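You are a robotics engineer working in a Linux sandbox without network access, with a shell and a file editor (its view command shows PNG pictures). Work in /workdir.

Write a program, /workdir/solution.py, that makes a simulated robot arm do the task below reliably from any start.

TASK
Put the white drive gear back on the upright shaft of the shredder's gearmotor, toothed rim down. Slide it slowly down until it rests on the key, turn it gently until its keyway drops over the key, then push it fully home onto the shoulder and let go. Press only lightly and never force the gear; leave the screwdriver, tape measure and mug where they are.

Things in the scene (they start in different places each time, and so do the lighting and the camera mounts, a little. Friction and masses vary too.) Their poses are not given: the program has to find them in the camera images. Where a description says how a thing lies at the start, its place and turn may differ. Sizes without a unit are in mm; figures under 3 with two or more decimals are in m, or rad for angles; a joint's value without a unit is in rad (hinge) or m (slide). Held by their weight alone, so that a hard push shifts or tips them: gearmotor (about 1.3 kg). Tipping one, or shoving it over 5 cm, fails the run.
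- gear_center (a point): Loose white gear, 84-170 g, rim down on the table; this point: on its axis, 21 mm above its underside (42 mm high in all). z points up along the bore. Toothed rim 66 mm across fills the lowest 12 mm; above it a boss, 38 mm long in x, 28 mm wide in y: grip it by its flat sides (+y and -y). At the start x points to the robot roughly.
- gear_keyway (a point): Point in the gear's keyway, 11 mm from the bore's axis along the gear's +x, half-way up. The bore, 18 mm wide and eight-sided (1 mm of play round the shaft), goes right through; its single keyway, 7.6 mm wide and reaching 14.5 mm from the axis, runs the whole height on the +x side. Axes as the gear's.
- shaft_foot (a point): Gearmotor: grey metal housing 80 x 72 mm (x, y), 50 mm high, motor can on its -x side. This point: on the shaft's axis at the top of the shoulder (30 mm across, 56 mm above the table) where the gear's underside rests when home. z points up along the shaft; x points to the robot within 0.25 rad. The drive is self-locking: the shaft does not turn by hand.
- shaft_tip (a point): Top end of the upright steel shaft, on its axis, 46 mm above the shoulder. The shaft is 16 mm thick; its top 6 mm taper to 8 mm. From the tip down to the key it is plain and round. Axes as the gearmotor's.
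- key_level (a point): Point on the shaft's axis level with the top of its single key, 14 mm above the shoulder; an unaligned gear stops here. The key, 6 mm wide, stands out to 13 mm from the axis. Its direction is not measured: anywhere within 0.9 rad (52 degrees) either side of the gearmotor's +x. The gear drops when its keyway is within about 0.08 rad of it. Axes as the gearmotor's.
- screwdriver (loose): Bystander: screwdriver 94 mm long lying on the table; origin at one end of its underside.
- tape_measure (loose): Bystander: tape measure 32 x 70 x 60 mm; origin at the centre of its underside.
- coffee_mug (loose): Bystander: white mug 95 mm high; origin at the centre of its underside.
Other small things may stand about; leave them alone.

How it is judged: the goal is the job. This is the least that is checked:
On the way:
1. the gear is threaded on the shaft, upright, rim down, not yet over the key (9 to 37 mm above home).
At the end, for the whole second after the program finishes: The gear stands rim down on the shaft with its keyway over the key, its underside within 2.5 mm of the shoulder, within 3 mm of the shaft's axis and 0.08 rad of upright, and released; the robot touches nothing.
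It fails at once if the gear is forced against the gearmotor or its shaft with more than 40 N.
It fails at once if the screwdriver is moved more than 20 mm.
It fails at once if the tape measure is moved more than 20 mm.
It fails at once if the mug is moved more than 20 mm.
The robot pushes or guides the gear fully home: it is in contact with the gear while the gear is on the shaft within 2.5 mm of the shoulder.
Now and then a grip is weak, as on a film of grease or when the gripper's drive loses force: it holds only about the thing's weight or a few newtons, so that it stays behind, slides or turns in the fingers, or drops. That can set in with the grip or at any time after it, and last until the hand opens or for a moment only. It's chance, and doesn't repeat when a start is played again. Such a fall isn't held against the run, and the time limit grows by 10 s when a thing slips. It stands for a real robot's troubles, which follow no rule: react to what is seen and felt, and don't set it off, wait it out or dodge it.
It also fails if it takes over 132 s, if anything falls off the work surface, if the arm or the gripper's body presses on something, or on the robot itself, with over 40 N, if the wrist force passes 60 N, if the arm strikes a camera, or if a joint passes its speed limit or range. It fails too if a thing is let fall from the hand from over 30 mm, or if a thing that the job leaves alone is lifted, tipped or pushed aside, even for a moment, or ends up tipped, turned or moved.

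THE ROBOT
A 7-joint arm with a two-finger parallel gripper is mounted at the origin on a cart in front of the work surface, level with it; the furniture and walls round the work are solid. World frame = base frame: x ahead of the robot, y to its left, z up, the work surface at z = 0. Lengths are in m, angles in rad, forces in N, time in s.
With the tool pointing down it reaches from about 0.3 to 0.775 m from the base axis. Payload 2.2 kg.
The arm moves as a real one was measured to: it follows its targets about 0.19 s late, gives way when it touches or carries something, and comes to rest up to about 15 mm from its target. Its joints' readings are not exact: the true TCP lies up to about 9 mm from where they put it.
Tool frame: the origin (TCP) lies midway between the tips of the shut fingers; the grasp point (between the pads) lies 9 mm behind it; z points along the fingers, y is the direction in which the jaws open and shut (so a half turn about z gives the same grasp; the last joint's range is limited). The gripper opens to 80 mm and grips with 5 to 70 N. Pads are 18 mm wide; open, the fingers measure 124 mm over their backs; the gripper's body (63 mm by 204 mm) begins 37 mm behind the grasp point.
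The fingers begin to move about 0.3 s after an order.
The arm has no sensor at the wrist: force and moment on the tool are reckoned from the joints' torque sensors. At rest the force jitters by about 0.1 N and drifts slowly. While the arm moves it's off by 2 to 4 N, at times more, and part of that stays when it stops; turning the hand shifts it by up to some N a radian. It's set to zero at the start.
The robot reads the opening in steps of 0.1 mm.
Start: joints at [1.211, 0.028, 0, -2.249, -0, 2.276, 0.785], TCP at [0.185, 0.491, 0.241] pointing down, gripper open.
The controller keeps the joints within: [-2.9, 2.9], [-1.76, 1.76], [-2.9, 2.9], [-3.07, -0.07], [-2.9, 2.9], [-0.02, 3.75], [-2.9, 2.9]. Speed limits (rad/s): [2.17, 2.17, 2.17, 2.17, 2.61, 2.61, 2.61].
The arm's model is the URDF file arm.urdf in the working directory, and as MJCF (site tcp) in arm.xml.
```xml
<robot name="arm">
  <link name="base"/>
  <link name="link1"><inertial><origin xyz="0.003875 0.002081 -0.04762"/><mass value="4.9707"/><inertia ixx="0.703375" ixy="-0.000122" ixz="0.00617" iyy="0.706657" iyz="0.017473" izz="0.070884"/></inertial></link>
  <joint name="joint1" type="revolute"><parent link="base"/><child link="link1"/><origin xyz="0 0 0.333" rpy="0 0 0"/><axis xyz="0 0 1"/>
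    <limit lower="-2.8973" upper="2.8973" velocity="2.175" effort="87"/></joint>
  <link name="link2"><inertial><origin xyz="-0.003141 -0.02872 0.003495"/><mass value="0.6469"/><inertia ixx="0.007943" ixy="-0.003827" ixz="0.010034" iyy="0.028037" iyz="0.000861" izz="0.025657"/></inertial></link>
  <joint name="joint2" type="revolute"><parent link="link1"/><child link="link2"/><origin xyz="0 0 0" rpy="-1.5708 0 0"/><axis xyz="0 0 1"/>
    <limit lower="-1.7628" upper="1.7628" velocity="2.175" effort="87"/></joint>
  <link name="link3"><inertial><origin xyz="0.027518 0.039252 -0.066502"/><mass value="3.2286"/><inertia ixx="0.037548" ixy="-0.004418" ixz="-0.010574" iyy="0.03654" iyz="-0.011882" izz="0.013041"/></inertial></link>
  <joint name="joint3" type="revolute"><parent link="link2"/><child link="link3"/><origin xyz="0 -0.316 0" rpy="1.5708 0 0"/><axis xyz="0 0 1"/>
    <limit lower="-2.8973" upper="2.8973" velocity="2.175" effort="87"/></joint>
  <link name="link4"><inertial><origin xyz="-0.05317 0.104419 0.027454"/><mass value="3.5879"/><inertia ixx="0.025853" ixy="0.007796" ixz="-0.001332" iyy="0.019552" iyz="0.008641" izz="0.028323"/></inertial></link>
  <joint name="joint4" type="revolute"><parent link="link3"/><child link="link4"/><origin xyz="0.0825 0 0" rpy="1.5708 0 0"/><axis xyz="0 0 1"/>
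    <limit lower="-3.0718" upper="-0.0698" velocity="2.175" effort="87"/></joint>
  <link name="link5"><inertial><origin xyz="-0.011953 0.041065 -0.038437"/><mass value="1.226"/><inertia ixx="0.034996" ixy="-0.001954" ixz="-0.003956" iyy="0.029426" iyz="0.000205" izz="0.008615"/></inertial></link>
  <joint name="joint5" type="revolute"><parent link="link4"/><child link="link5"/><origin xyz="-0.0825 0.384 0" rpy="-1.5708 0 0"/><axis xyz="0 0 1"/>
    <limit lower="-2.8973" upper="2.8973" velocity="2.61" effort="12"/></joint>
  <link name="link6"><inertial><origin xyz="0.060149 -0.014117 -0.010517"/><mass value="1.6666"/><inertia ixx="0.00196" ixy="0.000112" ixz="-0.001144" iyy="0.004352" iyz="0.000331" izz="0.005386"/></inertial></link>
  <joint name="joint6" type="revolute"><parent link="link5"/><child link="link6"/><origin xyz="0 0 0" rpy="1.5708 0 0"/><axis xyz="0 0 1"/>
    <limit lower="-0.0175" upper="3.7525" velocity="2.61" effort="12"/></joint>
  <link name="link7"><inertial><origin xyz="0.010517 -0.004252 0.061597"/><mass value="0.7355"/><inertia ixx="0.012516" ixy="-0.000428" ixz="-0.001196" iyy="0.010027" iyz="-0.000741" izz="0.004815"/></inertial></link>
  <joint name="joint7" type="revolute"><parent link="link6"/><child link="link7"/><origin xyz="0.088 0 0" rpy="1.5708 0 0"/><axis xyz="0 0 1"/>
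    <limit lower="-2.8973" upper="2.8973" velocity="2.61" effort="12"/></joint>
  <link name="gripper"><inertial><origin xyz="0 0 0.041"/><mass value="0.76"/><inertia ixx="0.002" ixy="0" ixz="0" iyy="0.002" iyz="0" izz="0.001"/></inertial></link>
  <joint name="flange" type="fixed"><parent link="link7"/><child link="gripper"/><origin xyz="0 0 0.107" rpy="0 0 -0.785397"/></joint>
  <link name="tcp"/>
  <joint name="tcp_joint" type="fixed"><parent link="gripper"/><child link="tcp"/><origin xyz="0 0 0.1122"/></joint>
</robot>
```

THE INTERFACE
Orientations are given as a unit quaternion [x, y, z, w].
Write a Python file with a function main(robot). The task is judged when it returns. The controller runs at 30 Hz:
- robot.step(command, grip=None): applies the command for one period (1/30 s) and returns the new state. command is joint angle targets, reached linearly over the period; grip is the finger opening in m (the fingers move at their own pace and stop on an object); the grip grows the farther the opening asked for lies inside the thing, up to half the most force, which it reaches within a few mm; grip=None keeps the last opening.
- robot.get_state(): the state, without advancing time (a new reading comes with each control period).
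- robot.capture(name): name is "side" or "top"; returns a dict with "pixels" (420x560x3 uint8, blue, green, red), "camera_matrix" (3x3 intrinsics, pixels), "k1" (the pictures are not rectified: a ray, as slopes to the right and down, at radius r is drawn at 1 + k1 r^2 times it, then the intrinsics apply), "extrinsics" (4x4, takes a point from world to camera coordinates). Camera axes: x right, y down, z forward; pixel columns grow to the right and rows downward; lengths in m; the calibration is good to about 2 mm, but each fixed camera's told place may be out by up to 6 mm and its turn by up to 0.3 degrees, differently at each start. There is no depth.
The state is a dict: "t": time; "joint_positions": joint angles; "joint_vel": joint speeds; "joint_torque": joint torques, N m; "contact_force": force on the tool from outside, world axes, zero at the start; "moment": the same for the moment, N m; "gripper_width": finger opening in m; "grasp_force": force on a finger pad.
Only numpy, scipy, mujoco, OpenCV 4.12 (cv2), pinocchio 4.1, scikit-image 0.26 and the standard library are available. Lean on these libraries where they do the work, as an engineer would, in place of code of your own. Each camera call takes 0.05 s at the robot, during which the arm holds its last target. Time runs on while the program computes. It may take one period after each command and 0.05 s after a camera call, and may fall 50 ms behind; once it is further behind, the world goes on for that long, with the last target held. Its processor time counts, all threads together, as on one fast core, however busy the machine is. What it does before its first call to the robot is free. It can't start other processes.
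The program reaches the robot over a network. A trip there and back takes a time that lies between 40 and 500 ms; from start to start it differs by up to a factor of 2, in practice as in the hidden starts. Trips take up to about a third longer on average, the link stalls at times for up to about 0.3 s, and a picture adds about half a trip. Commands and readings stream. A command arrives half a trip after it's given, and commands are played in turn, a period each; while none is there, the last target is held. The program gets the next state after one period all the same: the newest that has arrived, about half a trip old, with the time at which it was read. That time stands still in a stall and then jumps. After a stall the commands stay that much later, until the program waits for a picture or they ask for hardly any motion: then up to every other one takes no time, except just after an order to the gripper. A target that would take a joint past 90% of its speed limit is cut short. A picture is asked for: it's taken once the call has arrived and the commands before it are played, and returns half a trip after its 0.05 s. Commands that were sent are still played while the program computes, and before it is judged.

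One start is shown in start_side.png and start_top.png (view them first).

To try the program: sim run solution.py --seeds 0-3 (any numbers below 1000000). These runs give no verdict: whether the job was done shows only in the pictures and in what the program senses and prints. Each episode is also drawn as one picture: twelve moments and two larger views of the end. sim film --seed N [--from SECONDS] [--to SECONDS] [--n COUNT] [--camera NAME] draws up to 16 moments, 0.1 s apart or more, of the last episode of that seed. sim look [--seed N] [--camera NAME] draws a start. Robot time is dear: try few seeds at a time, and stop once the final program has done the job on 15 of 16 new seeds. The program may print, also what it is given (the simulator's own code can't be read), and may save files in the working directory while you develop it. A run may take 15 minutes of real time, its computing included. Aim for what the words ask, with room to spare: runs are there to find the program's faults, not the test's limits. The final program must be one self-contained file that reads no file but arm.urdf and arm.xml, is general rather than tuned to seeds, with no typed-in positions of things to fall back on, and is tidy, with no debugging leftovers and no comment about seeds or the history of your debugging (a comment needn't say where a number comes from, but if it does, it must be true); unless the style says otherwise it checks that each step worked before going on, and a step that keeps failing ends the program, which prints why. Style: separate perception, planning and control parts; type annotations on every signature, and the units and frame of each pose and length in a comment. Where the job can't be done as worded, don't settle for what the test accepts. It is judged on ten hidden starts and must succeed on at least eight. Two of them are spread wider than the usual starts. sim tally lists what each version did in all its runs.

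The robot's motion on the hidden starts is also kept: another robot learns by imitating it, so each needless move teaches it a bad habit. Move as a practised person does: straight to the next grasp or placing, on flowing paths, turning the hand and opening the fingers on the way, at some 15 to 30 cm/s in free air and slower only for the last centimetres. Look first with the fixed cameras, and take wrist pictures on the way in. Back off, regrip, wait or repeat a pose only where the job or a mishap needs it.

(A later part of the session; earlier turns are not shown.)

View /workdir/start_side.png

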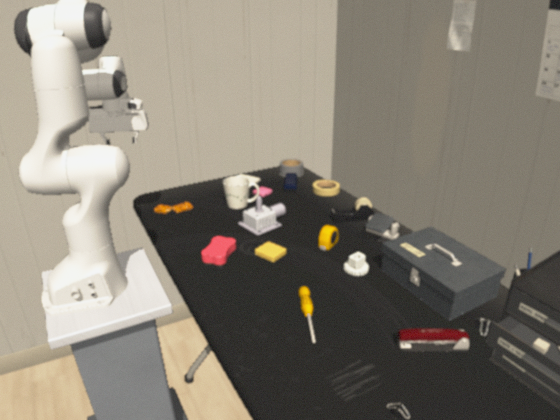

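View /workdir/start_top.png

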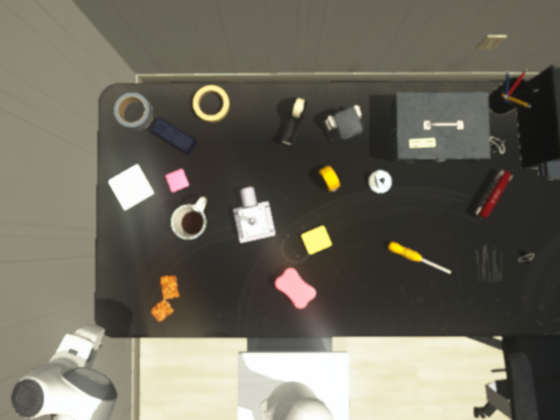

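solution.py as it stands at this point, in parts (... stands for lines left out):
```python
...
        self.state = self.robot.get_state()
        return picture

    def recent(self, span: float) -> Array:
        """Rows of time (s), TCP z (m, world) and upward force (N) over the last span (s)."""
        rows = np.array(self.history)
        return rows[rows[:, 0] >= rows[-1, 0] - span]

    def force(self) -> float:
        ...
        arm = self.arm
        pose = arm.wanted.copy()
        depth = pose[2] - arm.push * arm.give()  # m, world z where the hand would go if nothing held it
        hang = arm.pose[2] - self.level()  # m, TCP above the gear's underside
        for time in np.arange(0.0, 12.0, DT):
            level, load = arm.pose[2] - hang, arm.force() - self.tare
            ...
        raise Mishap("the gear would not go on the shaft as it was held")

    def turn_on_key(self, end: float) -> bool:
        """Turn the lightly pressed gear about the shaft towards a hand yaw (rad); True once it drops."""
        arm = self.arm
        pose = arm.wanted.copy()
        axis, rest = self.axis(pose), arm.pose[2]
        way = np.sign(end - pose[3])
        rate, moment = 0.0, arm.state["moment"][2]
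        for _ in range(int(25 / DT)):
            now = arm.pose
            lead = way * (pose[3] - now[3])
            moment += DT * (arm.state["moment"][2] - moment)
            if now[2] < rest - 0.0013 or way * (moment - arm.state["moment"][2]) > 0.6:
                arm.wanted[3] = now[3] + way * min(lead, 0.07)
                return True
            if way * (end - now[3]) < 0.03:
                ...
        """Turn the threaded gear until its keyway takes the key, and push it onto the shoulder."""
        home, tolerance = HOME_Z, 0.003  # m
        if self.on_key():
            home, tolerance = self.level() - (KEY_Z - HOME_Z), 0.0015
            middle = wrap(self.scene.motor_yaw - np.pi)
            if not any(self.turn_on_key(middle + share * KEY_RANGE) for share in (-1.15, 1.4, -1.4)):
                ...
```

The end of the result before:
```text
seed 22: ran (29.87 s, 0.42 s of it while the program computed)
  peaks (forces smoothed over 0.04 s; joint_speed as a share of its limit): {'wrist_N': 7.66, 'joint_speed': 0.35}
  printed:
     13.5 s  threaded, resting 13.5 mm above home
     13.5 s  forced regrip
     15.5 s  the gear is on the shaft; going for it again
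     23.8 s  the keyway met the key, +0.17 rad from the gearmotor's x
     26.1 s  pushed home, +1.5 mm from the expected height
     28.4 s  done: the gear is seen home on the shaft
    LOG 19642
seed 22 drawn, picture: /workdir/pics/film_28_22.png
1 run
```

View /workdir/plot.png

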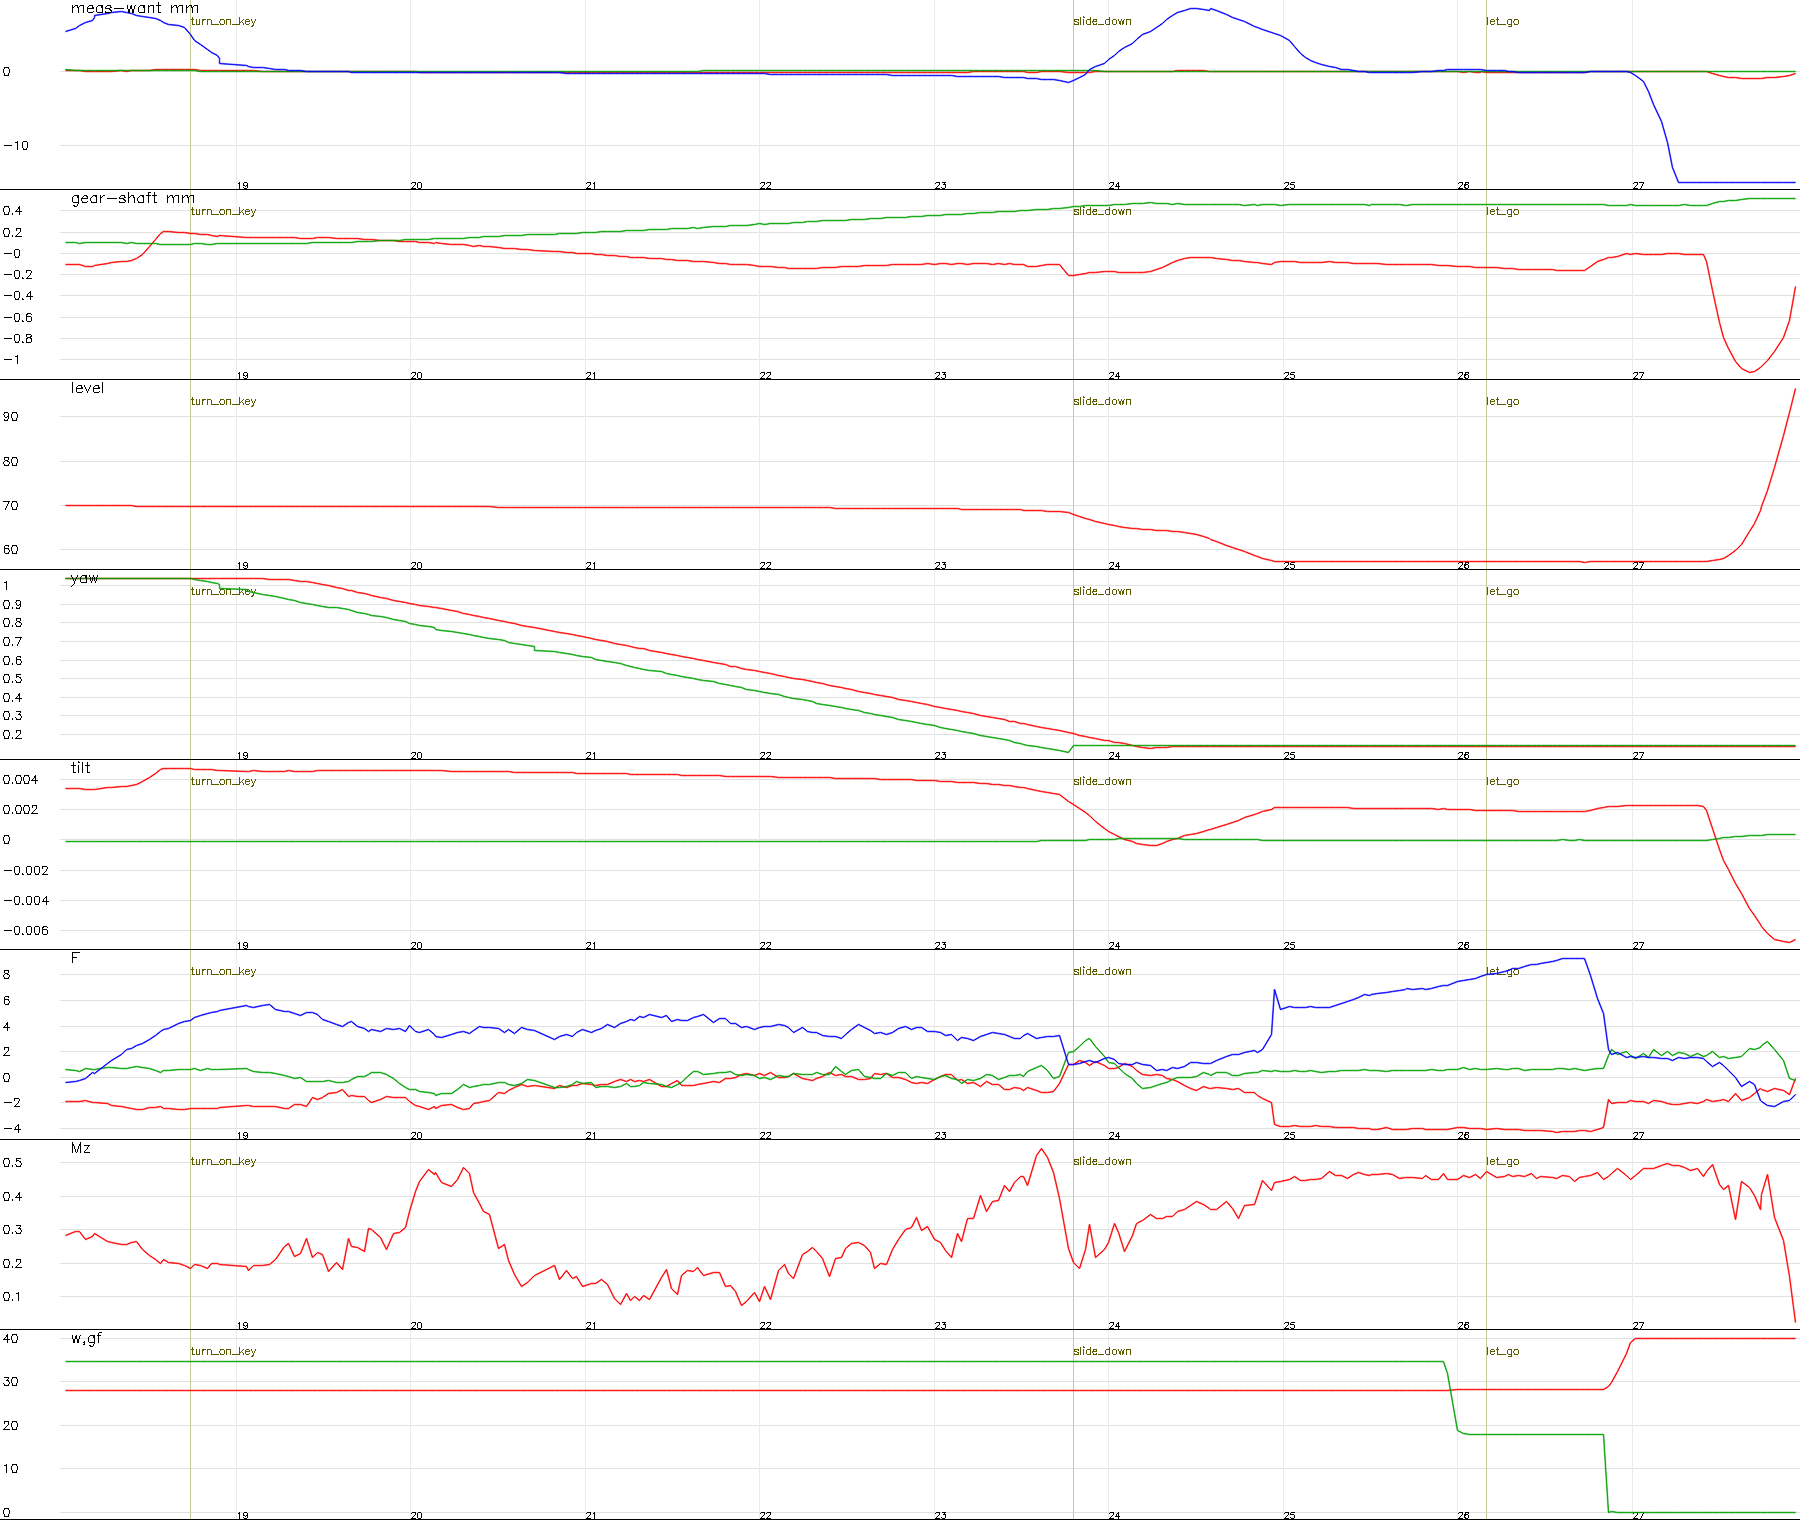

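```bash
cd /workdir; python - <<'E'
s=open('solution.py').read()
def rep(a,b):
    global s
    assert s.count(a)==1,(s.count(a),a)
    s=s.replace(a,b)
rep('''        axis, rest = self.axis(pose), arm.pose[2]
''','''        axis = self.axis(pose)
        first = rest = arm.pose[2]  # m, world z of the hand; it drifts a little if the gear is held askew
''')
rep('''            if now[2] < rest - 0.0013 or way * (moment - arm.state["moment"][2]) > 0.6:
''','''            rest += 0.6 * DT * (now[2] - rest)
            dropped = now[2] < max(rest - 0.0011, first - 0.0022)
            if dropped or way * (moment - arm.state["moment"][2]) > 0.6:
''')
rep('(KEY_Z - HOME_Z), 0.0015','(KEY_Z - HOME_Z), 0.0022')
rep('''rad); True once it drops."""''','''rad).

        True once it drops, or once the key resists the turn.
        """''')
rep('''        hang = arm.pose[2]''','''        hang = arm.pose[2]''')
rep('''    def recent(self, span: float) -> Array:
        """Rows of time (s), TCP z (m, world) and upward force (N) over the last span (s)."""
        rows = np.array(self.history)
        return rows[rows[:, 0] >= rows[-1, 0] - span]''','''    def recent(self, period: float) -> Array:
        """Rows of time (s), TCP z (m, world) and upward force (N) over the last period (s)."""
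        rows = np.array(self.history)
        return rows[rows[:, 0] >= rows[-1, 0] - period]''')
open('solution.py','w').write(s)
E
sed -n '1,/^# Planning/p' solution.py | sed -n '1,50p;108,600p'
```

```bash
cd /workdir; python - <<'E'
import ast
t=ast.parse(open('solution.py').read());src=open('solution.py').read()
for n in ast.walk(t):
    if isinstance(n,ast.FunctionDef):
        if n.returns is None or any(a.annotation is None and a.arg!='self' for a in n.args.args):print('unannotated',n.name)
        if src.count(n.name)<2:print('unused',n.name)
E
sim run solution.py --seeds 100-105
```

```text
"""Put the drive gear back on the gearmotor's keyed shaft.

Parts: perception (model fits to the two fixed cameras, fused in a Kalman filter), planning
(hand poses and paths), control (a friction-compensated arm, guarded moves) and the job.

Units are m, rad, N and s unless a comment says otherwise. "World" is the robot's base frame.
A *pose* is [x, y, z, yaw] in the world frame; that of a leaning part goes on with its turns about
the world's x and y. A hand pose is that of the TCP as the joint readings give it, fingers down,
yaw being the direction of the tool's x axis.
"""
from __future__ import annotations

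from collections import deque
from dataclasses import dataclass
from typing import Any, Callable, Iterator

import cv2
import mujoco
import numpy as np
from scipy.ndimage import map_coordinates
from scipy.optimize import least_squares
from scipy.spatial.transform import Rotation

Array = np.ndarray
Face = tuple[str, Array]  # shade's name; corners (n, 3) in m, anticlockwise seen from outside

cv2.setNumThreads(1)

DT = 1 / 30  # s, control period
UP = np.array([0.0, 0.0, 1.0, 0.0])  # unit rise of a pose, world frame

# Heights above the table, m.
HOME_Z = 0.056  # shoulder: the gear's underside when home
KEY_Z = HOME_Z + 0.014  # top of the key
TIP_Z = HOME_Z + 0.046  # top of the shaft
BOSS_LENGTH, BOSS_WIDTH = 0.038, 0.028  # m, along the gear's x and y
KEY_RANGE = 0.9  # rad, the key lies within this of the gearmotor's +x


class JobError(Exception):
    """The job can't go on; the message says why."""


class Mishap(Exception):
    """A step did not work; the job looks at the scene and picks up from there."""


def wrap(angle: float, centre: float = 0.0, period: float = 2 * np.pi) -> float:
    """The equivalent of an angle (rad) that lies nearest to centre."""
    return centre + (angle - centre + period / 2) % period - period / 2


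# ======================================================================================
# Perception: pictures and part models
# ======================================================================================
GAMMA = 1.6  # pixel values raised to this power blur about linearly
BLUR = {"top": 0.88, "side": 1.0}  # px, sigma of each camera's blur
OVERSAMPLE = 6
# The dark, slanted cap on top of the wrist: its centre and its outline's half axes (m, link 6 frame).
CAP_CENTRE = np.array([0.0895, 0.0667, 0.0026])
CAP_AXES = np.array([[0.0332, -0.0098, 0.0], [0.0, 0.0, 0.0327]])


class Picture:
    """One camera picture with its told calibration."""

    def __init__(self, name: str, shot: dict[str, Any]) -> None:
        self.name, self.shot = name, shot
        self.pixels = shot["pixels"]
        self.light = ((np.arange(256, dtype=np.float32) / 255) ** GAMMA)[self.pixels]
        self.focal = np.diag(shot["camera_matrix"])[:2]  # px
        self.centre = shot["camera_matrix"][:2, 2]  # px
        self.k1 = shot["k1"]
        self.rotation = shot["extrinsics"][:3, :3]  # world to camera
        self.eye = -self.rotation.T @ shot["extrinsics"][:3, 3]  # m, world

    def project(self, points: Array) -> Array:
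        """Pixels (column, row) of world points (m)."""
        local = (points - self.eye) @ self.rotation.T
        slope = local[..., :2] / local[..., 2:]
        return slope * (1 + self.k1 * (slope**2).sum(-1, keepdims=True)) * self.focal + self.centre

    def blanked(self, mask: Array, place: Array) -> Picture:
        """A copy with the masked pixels in the colour of the table round a world point (m)."""
        around = cv2.getRectSubPix(self.pixels, (81, 81), tuple(self.project(place)))
        table = np.percentile(around, 35, axis=(0, 1)).astype(np.uint8)
        return Picture(self.name, {**self.shot, "pixels": np.where(mask[..., None], table, self.pixels)})

    def metres_per_pixel(self, point: Array) -> Array:
        """(3, 2) world shifts, across the line of sight, that move a point's image by one pixel."""
        slopes = (self.project(point + 1e-4 * np.eye(3)) - self.project(point)) / 1e-4
        return np.linalg.pinv(slopes.T)


def rectangle(half_x: float, half_y: float, x: float = 0.0, y: float = 0.0) -> Array:
    """Outline (m) of a rectangle centred on (x, y)."""
    return np.array([[1, 1], [-1, 1], [-1, -1], [1, -1]]) * [half_x, half_y] + [x, y]


def circle(radius: float, count: int) -> Array:
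    """Outline (m) of a regular polygon."""
    angles = np.arange(count) * 2 * np.pi / count
    return radius * np.c_[np.cos(angles), np.sin(angles)]


def flat(name: str, outline: Array, z: float) -> Face:
    """A face that looks up, at height z (m)."""
    return name, np.c_[outline, np.full(len(outline), z)]


def prism(name: str, outline: Array, low: float, high: float, shades: int = 4) -> list[Face]:
    """Walls, in so many shades, and top of an upright prism between two heights (m)."""
    count = len(outline)
    bottom, top = flat(name, outline, low)[1], flat(name, outline, high)[1]
    walls = [(f"{name}{i * shades // count}", np.array([bottom[i - 1], bottom[i], top[i], top[i - 1]]))
             for i in range(count)]
    return walls + [(name, top)]


def gear_faces() -> list[Face]:
    """The gear in drawing order; origin at the centre of its underside, keyway on +x."""
    rim = circle(0.0325, 24)
    faces = prism("teeth", rim, 0.0, 0.012, 8)[:-1]
    faces += [flat(f"rim{i}", np.vstack([[0, 0], np.roll(rim, -3 * i, 0)[:4]]), 0.012) for i in range(8)]
    faces += prism("boss", rectangle(BOSS_LENGTH / 2, BOSS_WIDTH / 2), 0.012, 0.042)
    return faces + [flat("bore", circle(0.009, 8), 0.042),
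                    flat("bore", rectangle(0.004, 0.0035, x=0.0105), 0.042)]


def motor_faces() -> list[Face]:
    """The gearmotor in drawing order; origin on the table under its shaft, can on -x."""
    faces = prism("plate", rectangle(0.050, 0.052), 0.0, 0.005)
    faces += [flat(f"ledge{side}", rectangle(0.050, 0.008, y=side * 0.044), 0.005) for side in (-1, 1)]
    can = prism("can", circle(0.020, 16), -0.095, -0.040, 8)
    faces += [(name, corners[:, [2, 0, 1]] + [0, 0, 0.027]) for name, corners in can]
    faces += prism("housing", rectangle(0.040, 0.036), 0.005, 0.050)
    faces += prism("shoulder", circle(0.015, 12), 0.050, HOME_Z, 1)
    return faces + prism("shaft", circle(0.008, 12), HOME_Z, TIP_Z - 0.003)


def hand_faces() -> list[Face]:
    """Generous outline of the hand that holds the gear, in the gear's frame; pixels to leave out."""
    boxes = [prism("", rectangle(0.012, 0.019), 0.042, 0.070), prism("", rectangle(0.036, 0.106), 0.064, 0.120)]
    for side in (-1, 1):
        boxes.append(prism("", rectangle(0.012, 0.006, y=side * 0.019), 0.020, 0.036))
        boxes.append(prism("", rectangle(0.013, 0.012, y=side * 0.025), 0.036, 0.070))
    return [("hidden", corners) for box in boxes for _, corners in box]


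def attitude(pose: Array) -> Array:
    """Rotation from the frame of a part at this pose to the world."""
    lean = Rotation.from_rotvec([*pose[4:], 0.0]).as_matrix() if len(pose) > 4 else np.eye(3)
    return lean @ yaw_matrix(pose[3])


def placed(faces: list[Face], pose: Array) -> list[Face]:
    """Faces moved from their own frame to a pose."""
    rotation = attitude(pose)
    return [(name, corners @ rotation.T + pose[:3]) for name, corners in faces]


@dataclass(frozen=True)
class Shape:
    """A part's model."""

    faces: list[Face]
    anchor_z: float  # m, height of the point on its axis that a picture pins down
    darkest: float  # no shade is darker than this share of the part's dimmer pixels

    def anchor(self, origin: Array) -> Array:
        """World position (m) of that point, given the model's origin or its pose."""
        return origin[:3] + self.anchor_z * (attitude(origin)[:, 2] if len(origin) > 4 else UP[:3])


GEAR = Shape(gear_faces(), 0.015, 0.2)
HELD_GEAR = Shape(GEAR.faces + hand_faces(), 0.015, 0.9)
MOTOR = Shape(motor_faces(), 0.035, 0.1)


@dataclass
class Sighting:
    """A model fitted to one picture."""

    pixel: Array  # px, image of the shape's anchor
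    angles: Array  # rad, world: yaw, and lean if that was fitted
    misfit: float  # robust mean square of the residuals; 0 is a perfect match
    outline: float  # correlation of the picture with the model's silhouette


class Sketch:
    """A blurred drawing of a shape: how much of each pixel each of its shades covers.

    The shades' colours are left free and solved for, so that light and shadow don't matter.
    """

    NOISE = 0.05  # residuals of light beyond this count as outliers

    def __init__(self, picture: Picture, shape: Shape, pose: Array, backdrop: Picture | None = None,
                 region: Sketch | None = None) -> None:
        """backdrop shows the scene without the shape; region is a sketch whose pixels to compare on."""
        self.picture, self.shape, self.backdrop = picture, shape, backdrop
        self.names = {name: i + 1 for i, name in enumerate(dict(shape.faces))}
        seen = [face for face in shape.faces if face[0] != "hidden"]
        pixels = picture.project(np.vstack([corners for _, corners in placed(seen, pose)]))
        self.corner = region.corner if region else pixels.min(0).astype(int) - 6  # px
        self.size = region.size if region else pixels.max(0).astype(int) + 8 - self.corner  # px
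        self.cover = self.draw(pose)
        body = 1 - self.cover[..., 0]
        hidden = self.cover[..., self.names["hidden"]] if "hidden" in self.names else 0.0
        self.mask = region.mask if region else (cv2.dilate(body - hidden, np.ones((3, 3))) > 0.05) & (hidden < 0.3)
        self.rows, self.columns = np.nonzero(self.mask)
        self.body = body[self.mask]

    def draw(self, pose: Array) -> Array:
        """Coverage (rows, columns, shades) with the shape at a pose; shade 0 is the background."""
        width, height = self.size
        labels = np.zeros((height * OVERSAMPLE, width * OVERSAMPLE), np.uint8)
        corners = np.vstack([c for _, c in self.shape.faces]) @ attitude(pose).T + pose[:3]
        fine = (self.picture.project(corners) - self.corner + 0.5) * OVERSAMPLE - 0.5
        ends = np.cumsum([len(c) for _, c in self.shape.faces])
        for (name, _), polygon in zip(self.shape.faces, np.split(np.rint(fine * 16).astype(np.int32), ends)):
            if cv2.contourArea(polygon, oriented=True) < 0:
                cv2.fillConvexPoly(labels, polygon, self.names[name], shift=4)
        count = len(self.names) + 1
        cell = np.add.outer(np.arange(labels.shape[0]) // OVERSAMPLE * width,
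                            np.arange(labels.shape[1]) // OVERSAMPLE)
        cover = np.bincount((cell * count + labels).ravel(), minlength=height * width * count)
        cover = cover.reshape(height, width, count).astype(np.float32) / OVERSAMPLE**2
        return cv2.GaussianBlur(cover, (0, 0), BLUR[self.picture.name])

    def sample(self, picture: Picture, shift: Array) -> Array:
        """Light (pixels, 3) under the drawing when it is shifted by whole pixels."""
        column, row = self.corner + shift
        height, width = picture.light.shape[:2]
        return picture.light[np.clip(self.rows + row, 0, height - 1), np.clip(self.columns + column, 0, width - 1)]

    def paint(self, shift: Array) -> tuple[Array, Array, Array, Array]:
        """Best colours (shades, 3), background (pixels, 3), residuals (pixels, 3) and pixel weights."""
        light = self.sample(self.picture, shift)
        cover = self.cover[self.mask].astype(float)
        around = cover[:, 0] > 0.8
        if self.backdrop is None:
            behind = np.broadcast_to(np.median(light[around], axis=0), light.shape)
        else:
            behind = self.sample(self.backdrop, shift)
            behind = behind * np.median(light[around] / (behind[around] + 1e-3))
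        typical = np.median(light[self.body > 0.8], axis=0)
        basis, target = cover[:, 1:], light - cover[:, :1] * behind - self.body[:, None] * typical
        darkest = self.shape.darkest * np.percentile(light[self.body > 0.8], 30, axis=0)
        weights = np.ones(len(light))
        for _ in range(2):
            weighted = basis.T * weights
            tints = np.linalg.solve(weighted @ basis + 0.1 * np.eye(basis.shape[1]), weighted @ target)
            tints = np.maximum(tints, darkest - typical)
            residuals = target - basis @ tints
            weights = 1 / (1 + (residuals**2).mean(1) / self.NOISE**2)
        return tints + typical, behind, residuals, weights

    def misfit(self, shift: Array) -> float:
        """Robust mean square of the residuals with the drawing shifted by whole pixels."""
        return float(-np.log(self.paint(shift)[3]).mean())

    def outline(self, shift: Array) -> float:
        """Correlation of the picture's whiteness with the silhouette."""
        white = self.sample(self.picture, shift).min(1)
        white = np.minimum(white, np.percentile(white[self.body > 0.8], 30))
        return float(np.corrcoef(white, self.body)[0, 1]) if np.ptp(white) > 0.02 else 0.0

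    def best_shift(self, reach: int) -> tuple[float, Array]:
        """Lowest misfit among the shifts (px) up to reach, and that shift; coarse, then fine."""
        def lowest(centre: Array, offsets: range) -> tuple[float, Array]:
            shifts = [centre + (u, v) for u in offsets for v in offsets]
            return min(((self.misfit(s), s) for s in shifts), key=lambda pair: pair[0])

        return lowest(lowest(np.zeros(2, int), range(-reach, reach + 1, 2))[1], range(-1, 2))


def fit_shape(picture: Picture, shape: Shape, guess: Array, reach: int = 0, turn: bool = False,
              backdrop: Picture | None = None) -> Sighting:
    """Fit a shape's place in a picture, and its angles if turn is set, starting from a guessed pose.

    reach (px) is how far to search first; backdrop shows the scene without the shape.
    """
    pose = guess.copy()
    per_pixel = picture.metres_per_pixel(shape.anchor(pose))
    unshifted = np.zeros(2, int)
    if reach:
        pose[:3] += per_pixel @ Sketch(picture, shape, pose, backdrop).best_shift(reach)[1]
    for _ in range(10):
        sketch = Sketch(picture, shape, pose, backdrop)
        colours, behind, residuals, weights = sketch.paint(unshifted)
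        changes = [-np.gradient(sketch.cover, axis=axis) for axis in (1, 0)]
        if turn:
            changes += [(sketch.draw(pose + 0.08 * nudge) - sketch.cover) / 0.08 for nudge in np.eye(len(pose))[3:]]
        slopes = np.stack([c[sketch.mask][:, 1:] @ colours + c[sketch.mask][:, :1] * behind for c in changes], -1)
        root = np.sqrt(weights)[:, None]
        basis = sketch.cover[sketch.mask][:, 1:] * root
        slopes = (slopes * root[..., None]).reshape(len(root), -1)
        slopes -= basis @ np.linalg.solve(basis.T @ basis + 0.1 * np.eye(basis.shape[1]), basis.T @ slopes)
        step = np.linalg.lstsq(slopes.reshape(-1, len(changes)), (residuals * root).ravel(), rcond=None)[0]
        pose[:3] += per_pixel @ np.clip(step[:2], -1, 1)
        pose[3:] += np.clip(step[2:], -0.15, 0.15) if turn else 0.0
        if np.all(np.abs(step[:2]) < 0.03) and np.all(np.abs(step[2:]) < 0.008):
            break
    return Sighting(picture.project(shape.anchor(pose)), pose[3:], sketch.misfit(unshifted), sketch.outline(unshifted))


def without_gear(picture: Picture, pose: Array) -> Picture:
    """A picture with the gear, which it shows at a pose, painted out."""
    sketch = Sketch(picture, GEAR, pose)
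    mask = np.zeros(picture.pixels.shape[:2], np.uint8)
    cv2.fillConvexPoly(mask, cv2.convexHull(np.int32(np.c_[sketch.columns, sketch.rows] + sketch.corner)), 1)
    return picture.blanked(mask > 0, pose[:3])


def only_changes(picture: Picture, backdrop: Picture, place: Array) -> Picture:
    """A picture with all that the backdrop shows too painted out, in the colour of the table at a place (m)."""
    changed = np.uint8(cv2.absdiff(picture.pixels, backdrop.pixels).max(2) > 14)
    return picture.blanked(cv2.morphologyEx(changed, cv2.MORPH_CLOSE, np.ones((3, 3))) == 0, place)


def search_table(top: Picture, stencil: Callable[[Array, Array], Array], radius: float,
                 yaws: Array) -> Iterator[Array]:
    """Poses on the table where the view from above best matches a stencil, best first.

    stencil(x, y) is the part's whiteness at points (m) of its own frame within radius, else nan.
    """
    cell = 0.003  # m
    xs, ys = np.arange(0.17, 0.88, cell), np.arange(-0.56, 0.56, cell)  # m, world: the arm's reach
    grid = np.stack(np.meshgrid(xs, ys, [0.015], indexing="ij"), -1)[:, :, 0]
    plan = cv2.remap(top.pixels.min(2), top.project(grid).astype(np.float32), None, cv2.INTER_LINEAR)
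    half = int(radius / cell)
    x, y = np.mgrid[-half:half + 1, -half:half + 1] * cell
    scores = []
    for yaw in yaws:
        template = stencil(x * np.cos(yaw) + y * np.sin(yaw), y * np.cos(yaw) - x * np.sin(yaw))
        known = np.isfinite(template).astype(np.float32)
        template = cv2.GaussianBlur(np.nan_to_num(template).astype(np.float32), (0, 0), 0.8)
        template = known * (template - (template * known).sum() / known.sum())
        mean, square, product = (cv2.filter2D(image, -1, kernel) for image, kernel in (
            (plan.astype(np.float32), known / known.sum()), (plan.astype(np.float32) ** 2, known / known.sum()),
            (plan.astype(np.float32), template)))
        scores.append(product / np.sqrt((square - mean**2 + 400) * known.sum() * (template**2).sum()))
    score, best_yaw = np.max(scores, 0), np.argmax(scores, 0)
    for _ in range(4):
        i, j = np.unravel_index(score.argmax(), score.shape)
        if score[i, j] < 0.5:
            return
        yield np.array([xs[i], ys[j], 0.0, yaws[best_yaw[i, j]]])
        cv2.circle(score, (int(j), int(i)), int(0.04 / cell), 0.0, -1)


def gear_stencil(x: Array, y: Array) -> Array:
    """The gear from above (x, y in m): a white disc with a dark bore on a dark table."""
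    r = np.hypot(x, y)
    return np.where(r < 0.043, (r > 0.008) & (r < 0.033), np.nan)


def motor_stencil(x: Array, y: Array) -> Array:
    """The gearmotor from above (x, y in m): a bright plate and can on a dark table."""
    body = (abs(x) < 0.051) & (abs(y) < 0.053) | (abs(x + 0.070) < 0.026) & (abs(y) < 0.020)
    return np.where((abs(x + 0.022) < 0.086) & (abs(y) < 0.065), body, np.nan)


def find_motor(top: Picture, side: Picture) -> tuple[Sighting, Sighting]:
    """The gearmotor as seen from above and from the side."""
    for guess in search_table(top, motor_stencil, 0.125, np.pi + np.linspace(-0.6, 0.6, 7)):
        above = fit_shape(top, MOTOR, guess, turn=True)
        aside = fit_shape(side, MOTOR, np.r_[guess[:3], above.angles], reach=6)
        if above.outline > (0.7 if aside.outline > 0.6 else 0.82):
            return above, aside
    raise JobError("the gearmotor is not to be seen")


def find_gear(top: Picture, side: Picture, likely_yaw: float,
              fallen: bool) -> tuple[Sighting, Sighting | None] | None:
    """The gear standing on the table, as seen from above and from the side.

    A fallen gear may lean. For one that has not fallen, the view from above will do if the other is blocked.
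    """
    guesses = list(search_table(top, gear_stencil, 0.045, np.array([likely_yaw])))
    for guess in guesses:
        pairs = [(fit_shape(top, GEAR, np.r_[guess[:3], aside.angles]), aside)
                 for aside in fit_gear_from_side(side, guess, fallen)]
        above, aside = min(pairs, key=lambda pair: pair[0].misfit + pair[1].misfit)
        if above.outline > 0.8 and aside.outline > 0.75:
            return above, aside
    if guesses and not fallen:
        above = fit_shape(top, GEAR, guesses[0], turn=True)
        if above.outline > 0.85:
            return above, None
    return None


def fit_gear_from_side(side: Picture, guess: Array, may_lean: bool) -> list[Sighting]:
    """Likely fits of a free-standing gear of unknown yaw; of the boss's two like yaws, the one nearer the guess."""
    pose = guess.copy()
    pose[:3] += side.metres_per_pixel(GEAR.anchor(pose)) @ Sketch(side, GEAR, pose).best_shift(6)[1]
    starts = [pose + [0, 0, 0, turn] for turn in np.arange(-4, 4) * np.pi / 8]
    if may_lean:
        starts = [np.r_[start, 0.0, 0.0] for start in starts[::2]]
    else:
        starts = [min(starts, key=lambda start: Sketch(side, GEAR, start).best_shift(0)[0])]
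    sightings = [fit_shape(side, GEAR, start, turn=True) for start in starts]
    for sighting in sightings:
        sighting.angles[0] = wrap(sighting.angles[0], guess[3], np.pi)
    return sightings


def gear_height_on_shaft(side: Picture, backdrop: Picture, motor: Array, gear_yaw: float) -> float | None:
    """HOME_Z or KEY_Z, whichever the gear on the shaft looks to be at, or None if the shaft is bare.

    motor is the gearmotor's pose as this camera has it; gear_yaw is in rad, world frame.
    """
    def gear_at(height: float) -> list[Face]:
        return placed(GEAR.faces, np.array([0.0, 0.0, height, gear_yaw - motor[3]]))

    either = gear_at(HOME_Z) + gear_at(KEY_Z)
    base = Shape(MOTOR.faces + [("hidden", corners) for _, corners in either], MOTOR.anchor_z, MOTOR.darkest)
    shift = fit_shape(side, base, motor, reach=4).pixel - side.project(base.anchor(motor))
    pose = motor + np.r_[side.metres_per_pixel(base.anchor(motor)) @ shift, 0.0]
    region = Sketch(side, Shape(either, 0.0, 0.0), pose)
    tip = prism("tip", circle(0.006, 8), TIP_Z - 0.004, TIP_Z, 1)
    misfits = {height: Sketch(side, Shape(MOTOR.faces + extra, 0.0, darkest), pose, backdrop, region).best_shift(0)[0]
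               for height, extra, darkest in ((None, [], 0.3), (HOME_Z, gear_at(HOME_Z) + tip, 0.8),
                                              (KEY_Z, gear_at(KEY_Z), 0.8))}
    return min(misfits, key=misfits.get)


def find_cap(top: Picture, centre: Array, axes: Array) -> Array | None:
    """Pixel of the centre of the wrist's cap, given its expected centre and half axes (px)."""
    grey = cv2.GaussianBlur(top.pixels.mean(2), (0, 0), 0.6)
    rays, to_circle = circle(1.0, 48) @ axes, np.linalg.inv(axes)
    for slack in (0.45, 0.2, 0.15):
        along = centre + rays[:, None] * np.arange(1 - slack, 1 + slack, 0.007)[:, None]
        profiles = map_coordinates(grey, [along[..., 1], along[..., 0]], order=1)
        rise = (profiles[:, 10:] - profiles[:, :-10]).argmax(1) + 5
        edge = along[np.arange(len(rays)), rise]
        fit = least_squares(lambda c: np.linalg.norm((edge - c[:2]) @ to_circle, axis=1) - c[2],
                            np.r_[centre, 1.0], loss="cauchy", f_scale=0.02)
        centre = fit.x[:2]
    return centre if np.median(np.abs(fit.fun)) < 0.035 and abs(fit.x[2] - 1) < 0.07 else None


# ======================================================================================
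# Perception: fusing the sightings
# ======================================================================================
class Scene:
    """Kalman filter over the parts' places and the errors of the cameras and joint readings."""

    CAMERA = {"top": slice(0, 6), "side": slice(6, 12)}  # shift (m) and turn (rad), world
    JOINTS = slice(12, 19)  # rad, true less read angles
    MOTOR = slice(19, 21)  # m, world x and y of the shaft
    GEAR = slice(21, 24)  # m, world: centre of the loose gear's underside
    HOLD = slice(24, 26)  # m, tool x and z of that centre while the gear is held

    def __init__(self, kinematics: Kinematics) -> None:
        self.kinematics = kinematics
        self.mean = np.zeros(26)
        self.covariance = np.diag(np.r_[([0.003] * 3 + [0.0025] * 3) * 2, [0.0035] * 7, [0.1] * 7] ** 2)
        self.backdrops: dict[str, Picture] = {}  # each camera's view of the start without the gear
        self.motor_yaw = np.pi  # rad, world
        self.gear_lean = 0.0  # rad, of the loose gear
        self.gear_yaw = np.pi  # rad, world; while the gear is held, as it was when gripped

    def reset(self, part: slice, mean: Array, sigma: Array) -> None:
        """Forget what is known of a part of the state."""
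        self.mean[part] = mean
        self.covariance[part, :] = self.covariance[:, part] = 0.0
        self.loosen(part, sigma)

    def loosen(self, part: slice, sigma: Array) -> None:
        """Allow that a part of the state has changed by about sigma."""
        self.covariance[part, part] += np.diag(np.square(sigma))

    def update(self, predict: Callable[[Array], Array], measured: Array, sigma: float | Array,
               gate: float = np.inf) -> bool:
        """Take in a measurement, unless it lies more than gate standard deviations off."""
        mean = self.mean
        for _ in range(2):
            expected = predict(mean)
            slopes = np.array([predict(mean + nudge) - expected for nudge in 1e-6 * np.eye(len(mean))]).T / 1e-6
            surprise = measured - expected - slopes @ (self.mean - mean)
            spread = slopes @ self.covariance @ slopes.T + np.eye(len(measured)) * np.square(sigma)
            gain = self.covariance @ slopes.T @ np.linalg.inv(spread)
            mean = self.mean + gain @ surprise
        if surprise @ np.linalg.solve(spread, surprise) > gate**2:
            return False
        self.mean, self.covariance = mean, self.covariance - gain @ spread @ gain.T
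        return True

    def apparent(self, picture: Picture, point: Array, state: Array) -> Array:
        """Where a world point (m) seems to be if the camera's told calibration is believed."""
        error = state[self.CAMERA[picture.name]]
        ray = point - picture.eye - error[:3]
        return picture.eye + ray + np.cross(error[3:], ray)

    def observe(self, picture: Picture, locate: Callable[[Array], Array], pixel: Array, sigma: float,
                gate: float = np.inf) -> bool:
        """Take in that the world point locate(state) is seen at a pixel, good to sigma (px)."""
        return self.update(lambda s: picture.project(self.apparent(picture, locate(s), s)), pixel, sigma, gate)

    def motor(self, state: Array) -> Array:
        """World point (m) on the table under the shaft."""
        return np.r_[state[self.MOTOR], 0.0]

    def held(self, q: Array, state: Array) -> Array:
        """World position (m) of the centre of the held gear's underside at joint readings q."""
        position, rotation = self.kinematics.tool(q + state[self.JOINTS])
        return position + rotation[:, [0, 2]] @ state[self.HOLD]

    def see_start(self, top: Picture, side: Picture) -> None:
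        """Find the gearmotor and the gear."""
        above, aside = find_motor(top, side)
        self.motor_yaw = above.angles[0]
        self.mean[self.MOTOR] = self.mean[self.GEAR][:2] = top.eye[:2]
        self.loosen(self.MOTOR, np.ones(2))
        self.observe(top, lambda s: MOTOR.anchor(self.motor(s)), above.pixel, 0.25)
        self.observe(side, lambda s: MOTOR.anchor(self.motor(s)), aside.pixel, 0.4, gate=5)
        found = find_gear(top, side, np.pi, fallen=False)
        if found is None:
            raise JobError("the gear is not to be seen")
        self.place_gear(top, side, found, 1e-4)
        for picture in (top, side):
            pose = np.r_[self.apparent(picture, self.mean[self.GEAR], self.mean), self.gear_yaw]
            self.backdrops[picture.name] = without_gear(picture, pose)

    def see_fallen_gear(self, top: Picture, side: Picture) -> bool:
        """Search the whole table for the gear, which may have come to stand on something flat."""
        changes = [only_changes(p, self.backdrops[p.name], self.mean[self.GEAR]) for p in (top, side)]
        found = find_gear(*changes, self.gear_yaw, fallen=True)
        if found is not None:
            self.place_gear(top, side, found, 0.004)
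        return found is not None

    def place_gear(self, top: Picture, side: Picture, found: tuple[Sighting, Sighting | None],
                   height_sigma: float) -> None:
        """Take in fresh sightings of the gear, which stands within about height_sigma (m) of the table."""
        above, aside = found
        self.gear_yaw, self.gear_lean = above.angles[0], np.linalg.norm(above.angles[1:])
        self.reset(self.GEAR, np.r_[top.eye[:2], 0.0], np.array([1.0, 1.0, height_sigma]))
        self.observe(top, lambda s: GEAR.anchor(s[self.GEAR]), above.pixel, 0.15)
        if aside is not None:
```

```text
unused main
seed 100: ran (18.07 s, 0.28 s of it while the program computed)
  peaks (forces smoothed over 0.04 s; joint_speed as a share of its limit): {'wrist_N': 5.88, 'joint_speed': 0.32}
  printed:
     14.6 s  threaded, resting 1.1 mm above home
     14.6 s  pushed home, +1.1 mm from the expected height
     16.6 s  done: the gear is seen home on the shaft
seed 101: ran (25.9 s, 0.28 s of it while the program computed)
  peaks (forces smoothed over 0.04 s; joint_speed as a share of its limit): {'wrist_N': 12.61, 'joint_speed': 0.31}
  printed:
     13.9 s  threaded, resting 12.8 mm above home
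     20.9 s  the keyway met the key, -0.35 rad from the gearmotor's x
     22.3 s  pushed home, +0.4 mm from the expected height
     24.5 s  done: the gear is seen home on the shaft
seed 102: ran (30.87 s, 0.41 s of it while the program computed)
  peaks (forces smoothed over 0.04 s; joint_speed as a share of its limit): {'wrist_N': 10.23, 'joint_speed': 0.3}
  printed:
     14.0 s  threaded, resting 9.3 mm above home
     14.0 s  the hand stopped +9.3 mm from home
     16.5 s  the gear is on the shaft; going for it again
     24.1 s  the keyway met the key, +0.41 rad from the gearmotor's x
     26.9 s  pushed home, +1.8 mm from the expected height
     29.4 s  done: the gear is seen home on the shaft
seed 103: ran (21.61 s, 0.28 s of it while the program computed)
  peaks (forces smoothed over 0.04 s; joint_speed as a share of its limit): {'wrist_N': 10.0, 'joint_speed': 0.4}
  printed:
     14.3 s  threaded, resting 13.3 mm above home
     16.5 s  the keyway met the key, +0.70 rad from the gearmotor's x
     17.9 s  pushed home, +0.2 mm from the expected height
     20.2 s  done: the gear is seen home on the shaft
seed 104: ran (25.63 s, 0.33 s of it while the program computed)
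  peaks (forces smoothed over 0.04 s; joint_speed as a share of its limit): {'wrist_N': 11.03, 'joint_speed': 0.34}
  printed:
     13.6 s  threaded, resting 13.9 mm above home
     20.4 s  the keyway met the key, -0.19 rad from the gearmotor's x
     21.9 s  pushed home, +0.4 mm from the expected height
     24.1 s  done: the gear is seen home on the shaft
seed 105: ran (26.99 s, 0.32 s of it while the program computed)
  peaks (forces smoothed over 0.04 s; joint_speed as a share of its limit): {'wrist_N': 9.15, 'joint_speed': 0.33}
  printed:
     13.6 s  threaded, resting 13.8 mm above home
     21.3 s  the keyway met the key, -0.12 rad from the gearmotor's x
     23.1 s  pushed home, +0.2 mm from the expected height
     25.5 s  done: the gear is seen home on the shaft
seed 100 drawn, picture: /workdir/pics/film_34_100.png
seed 101 drawn, picture: /workdir/pics/film_34_101.png
seed 102 drawn, picture: /workdir/pics/film_34_102.png
seed 103 drawn, picture: /workdir/pics/film_34_103.png
seed 104 drawn, picture: /workdir/pics/film_34_104.png
seed 105 drawn, picture: /workdir/pics/film_34_105.png
6 run
```

View /workdir/pics/film_34_100.png

```bash
cd /workdir; sim film --seed 100 --from 0 --to 0.1 --n 1 --camera top; python -c "
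import cv2,glob,os
f=max(glob.glob('pics/part*'),key=os.path.getmtime);print(f,cv2.imread(f).shape)"
```

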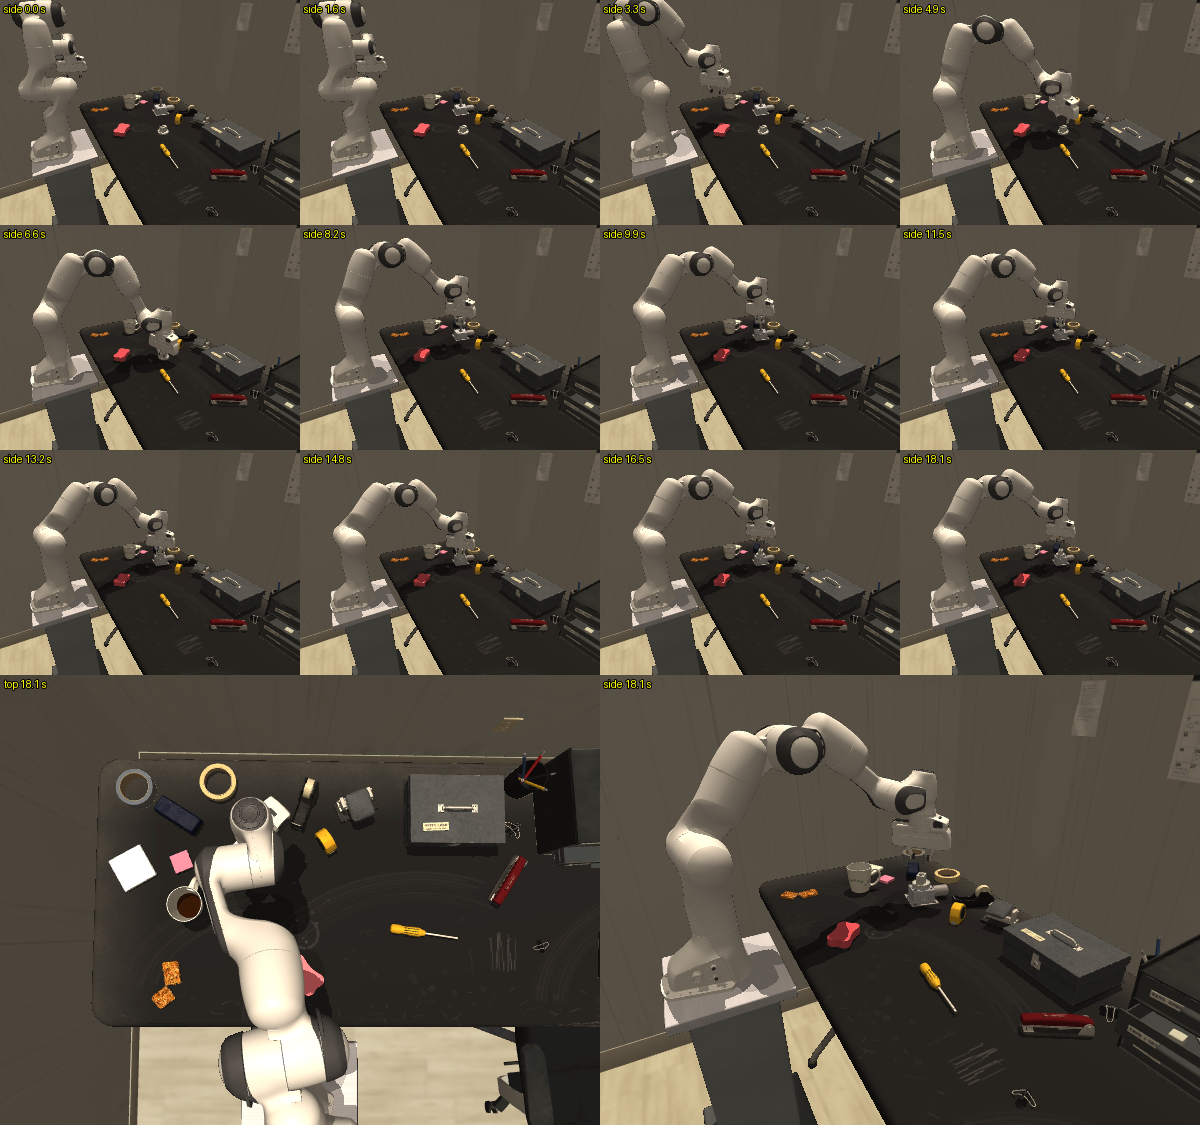

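```text
picture: /workdir/pics/part_1_100.png
pics/part_1_100.png (450, 1200, 3)
```

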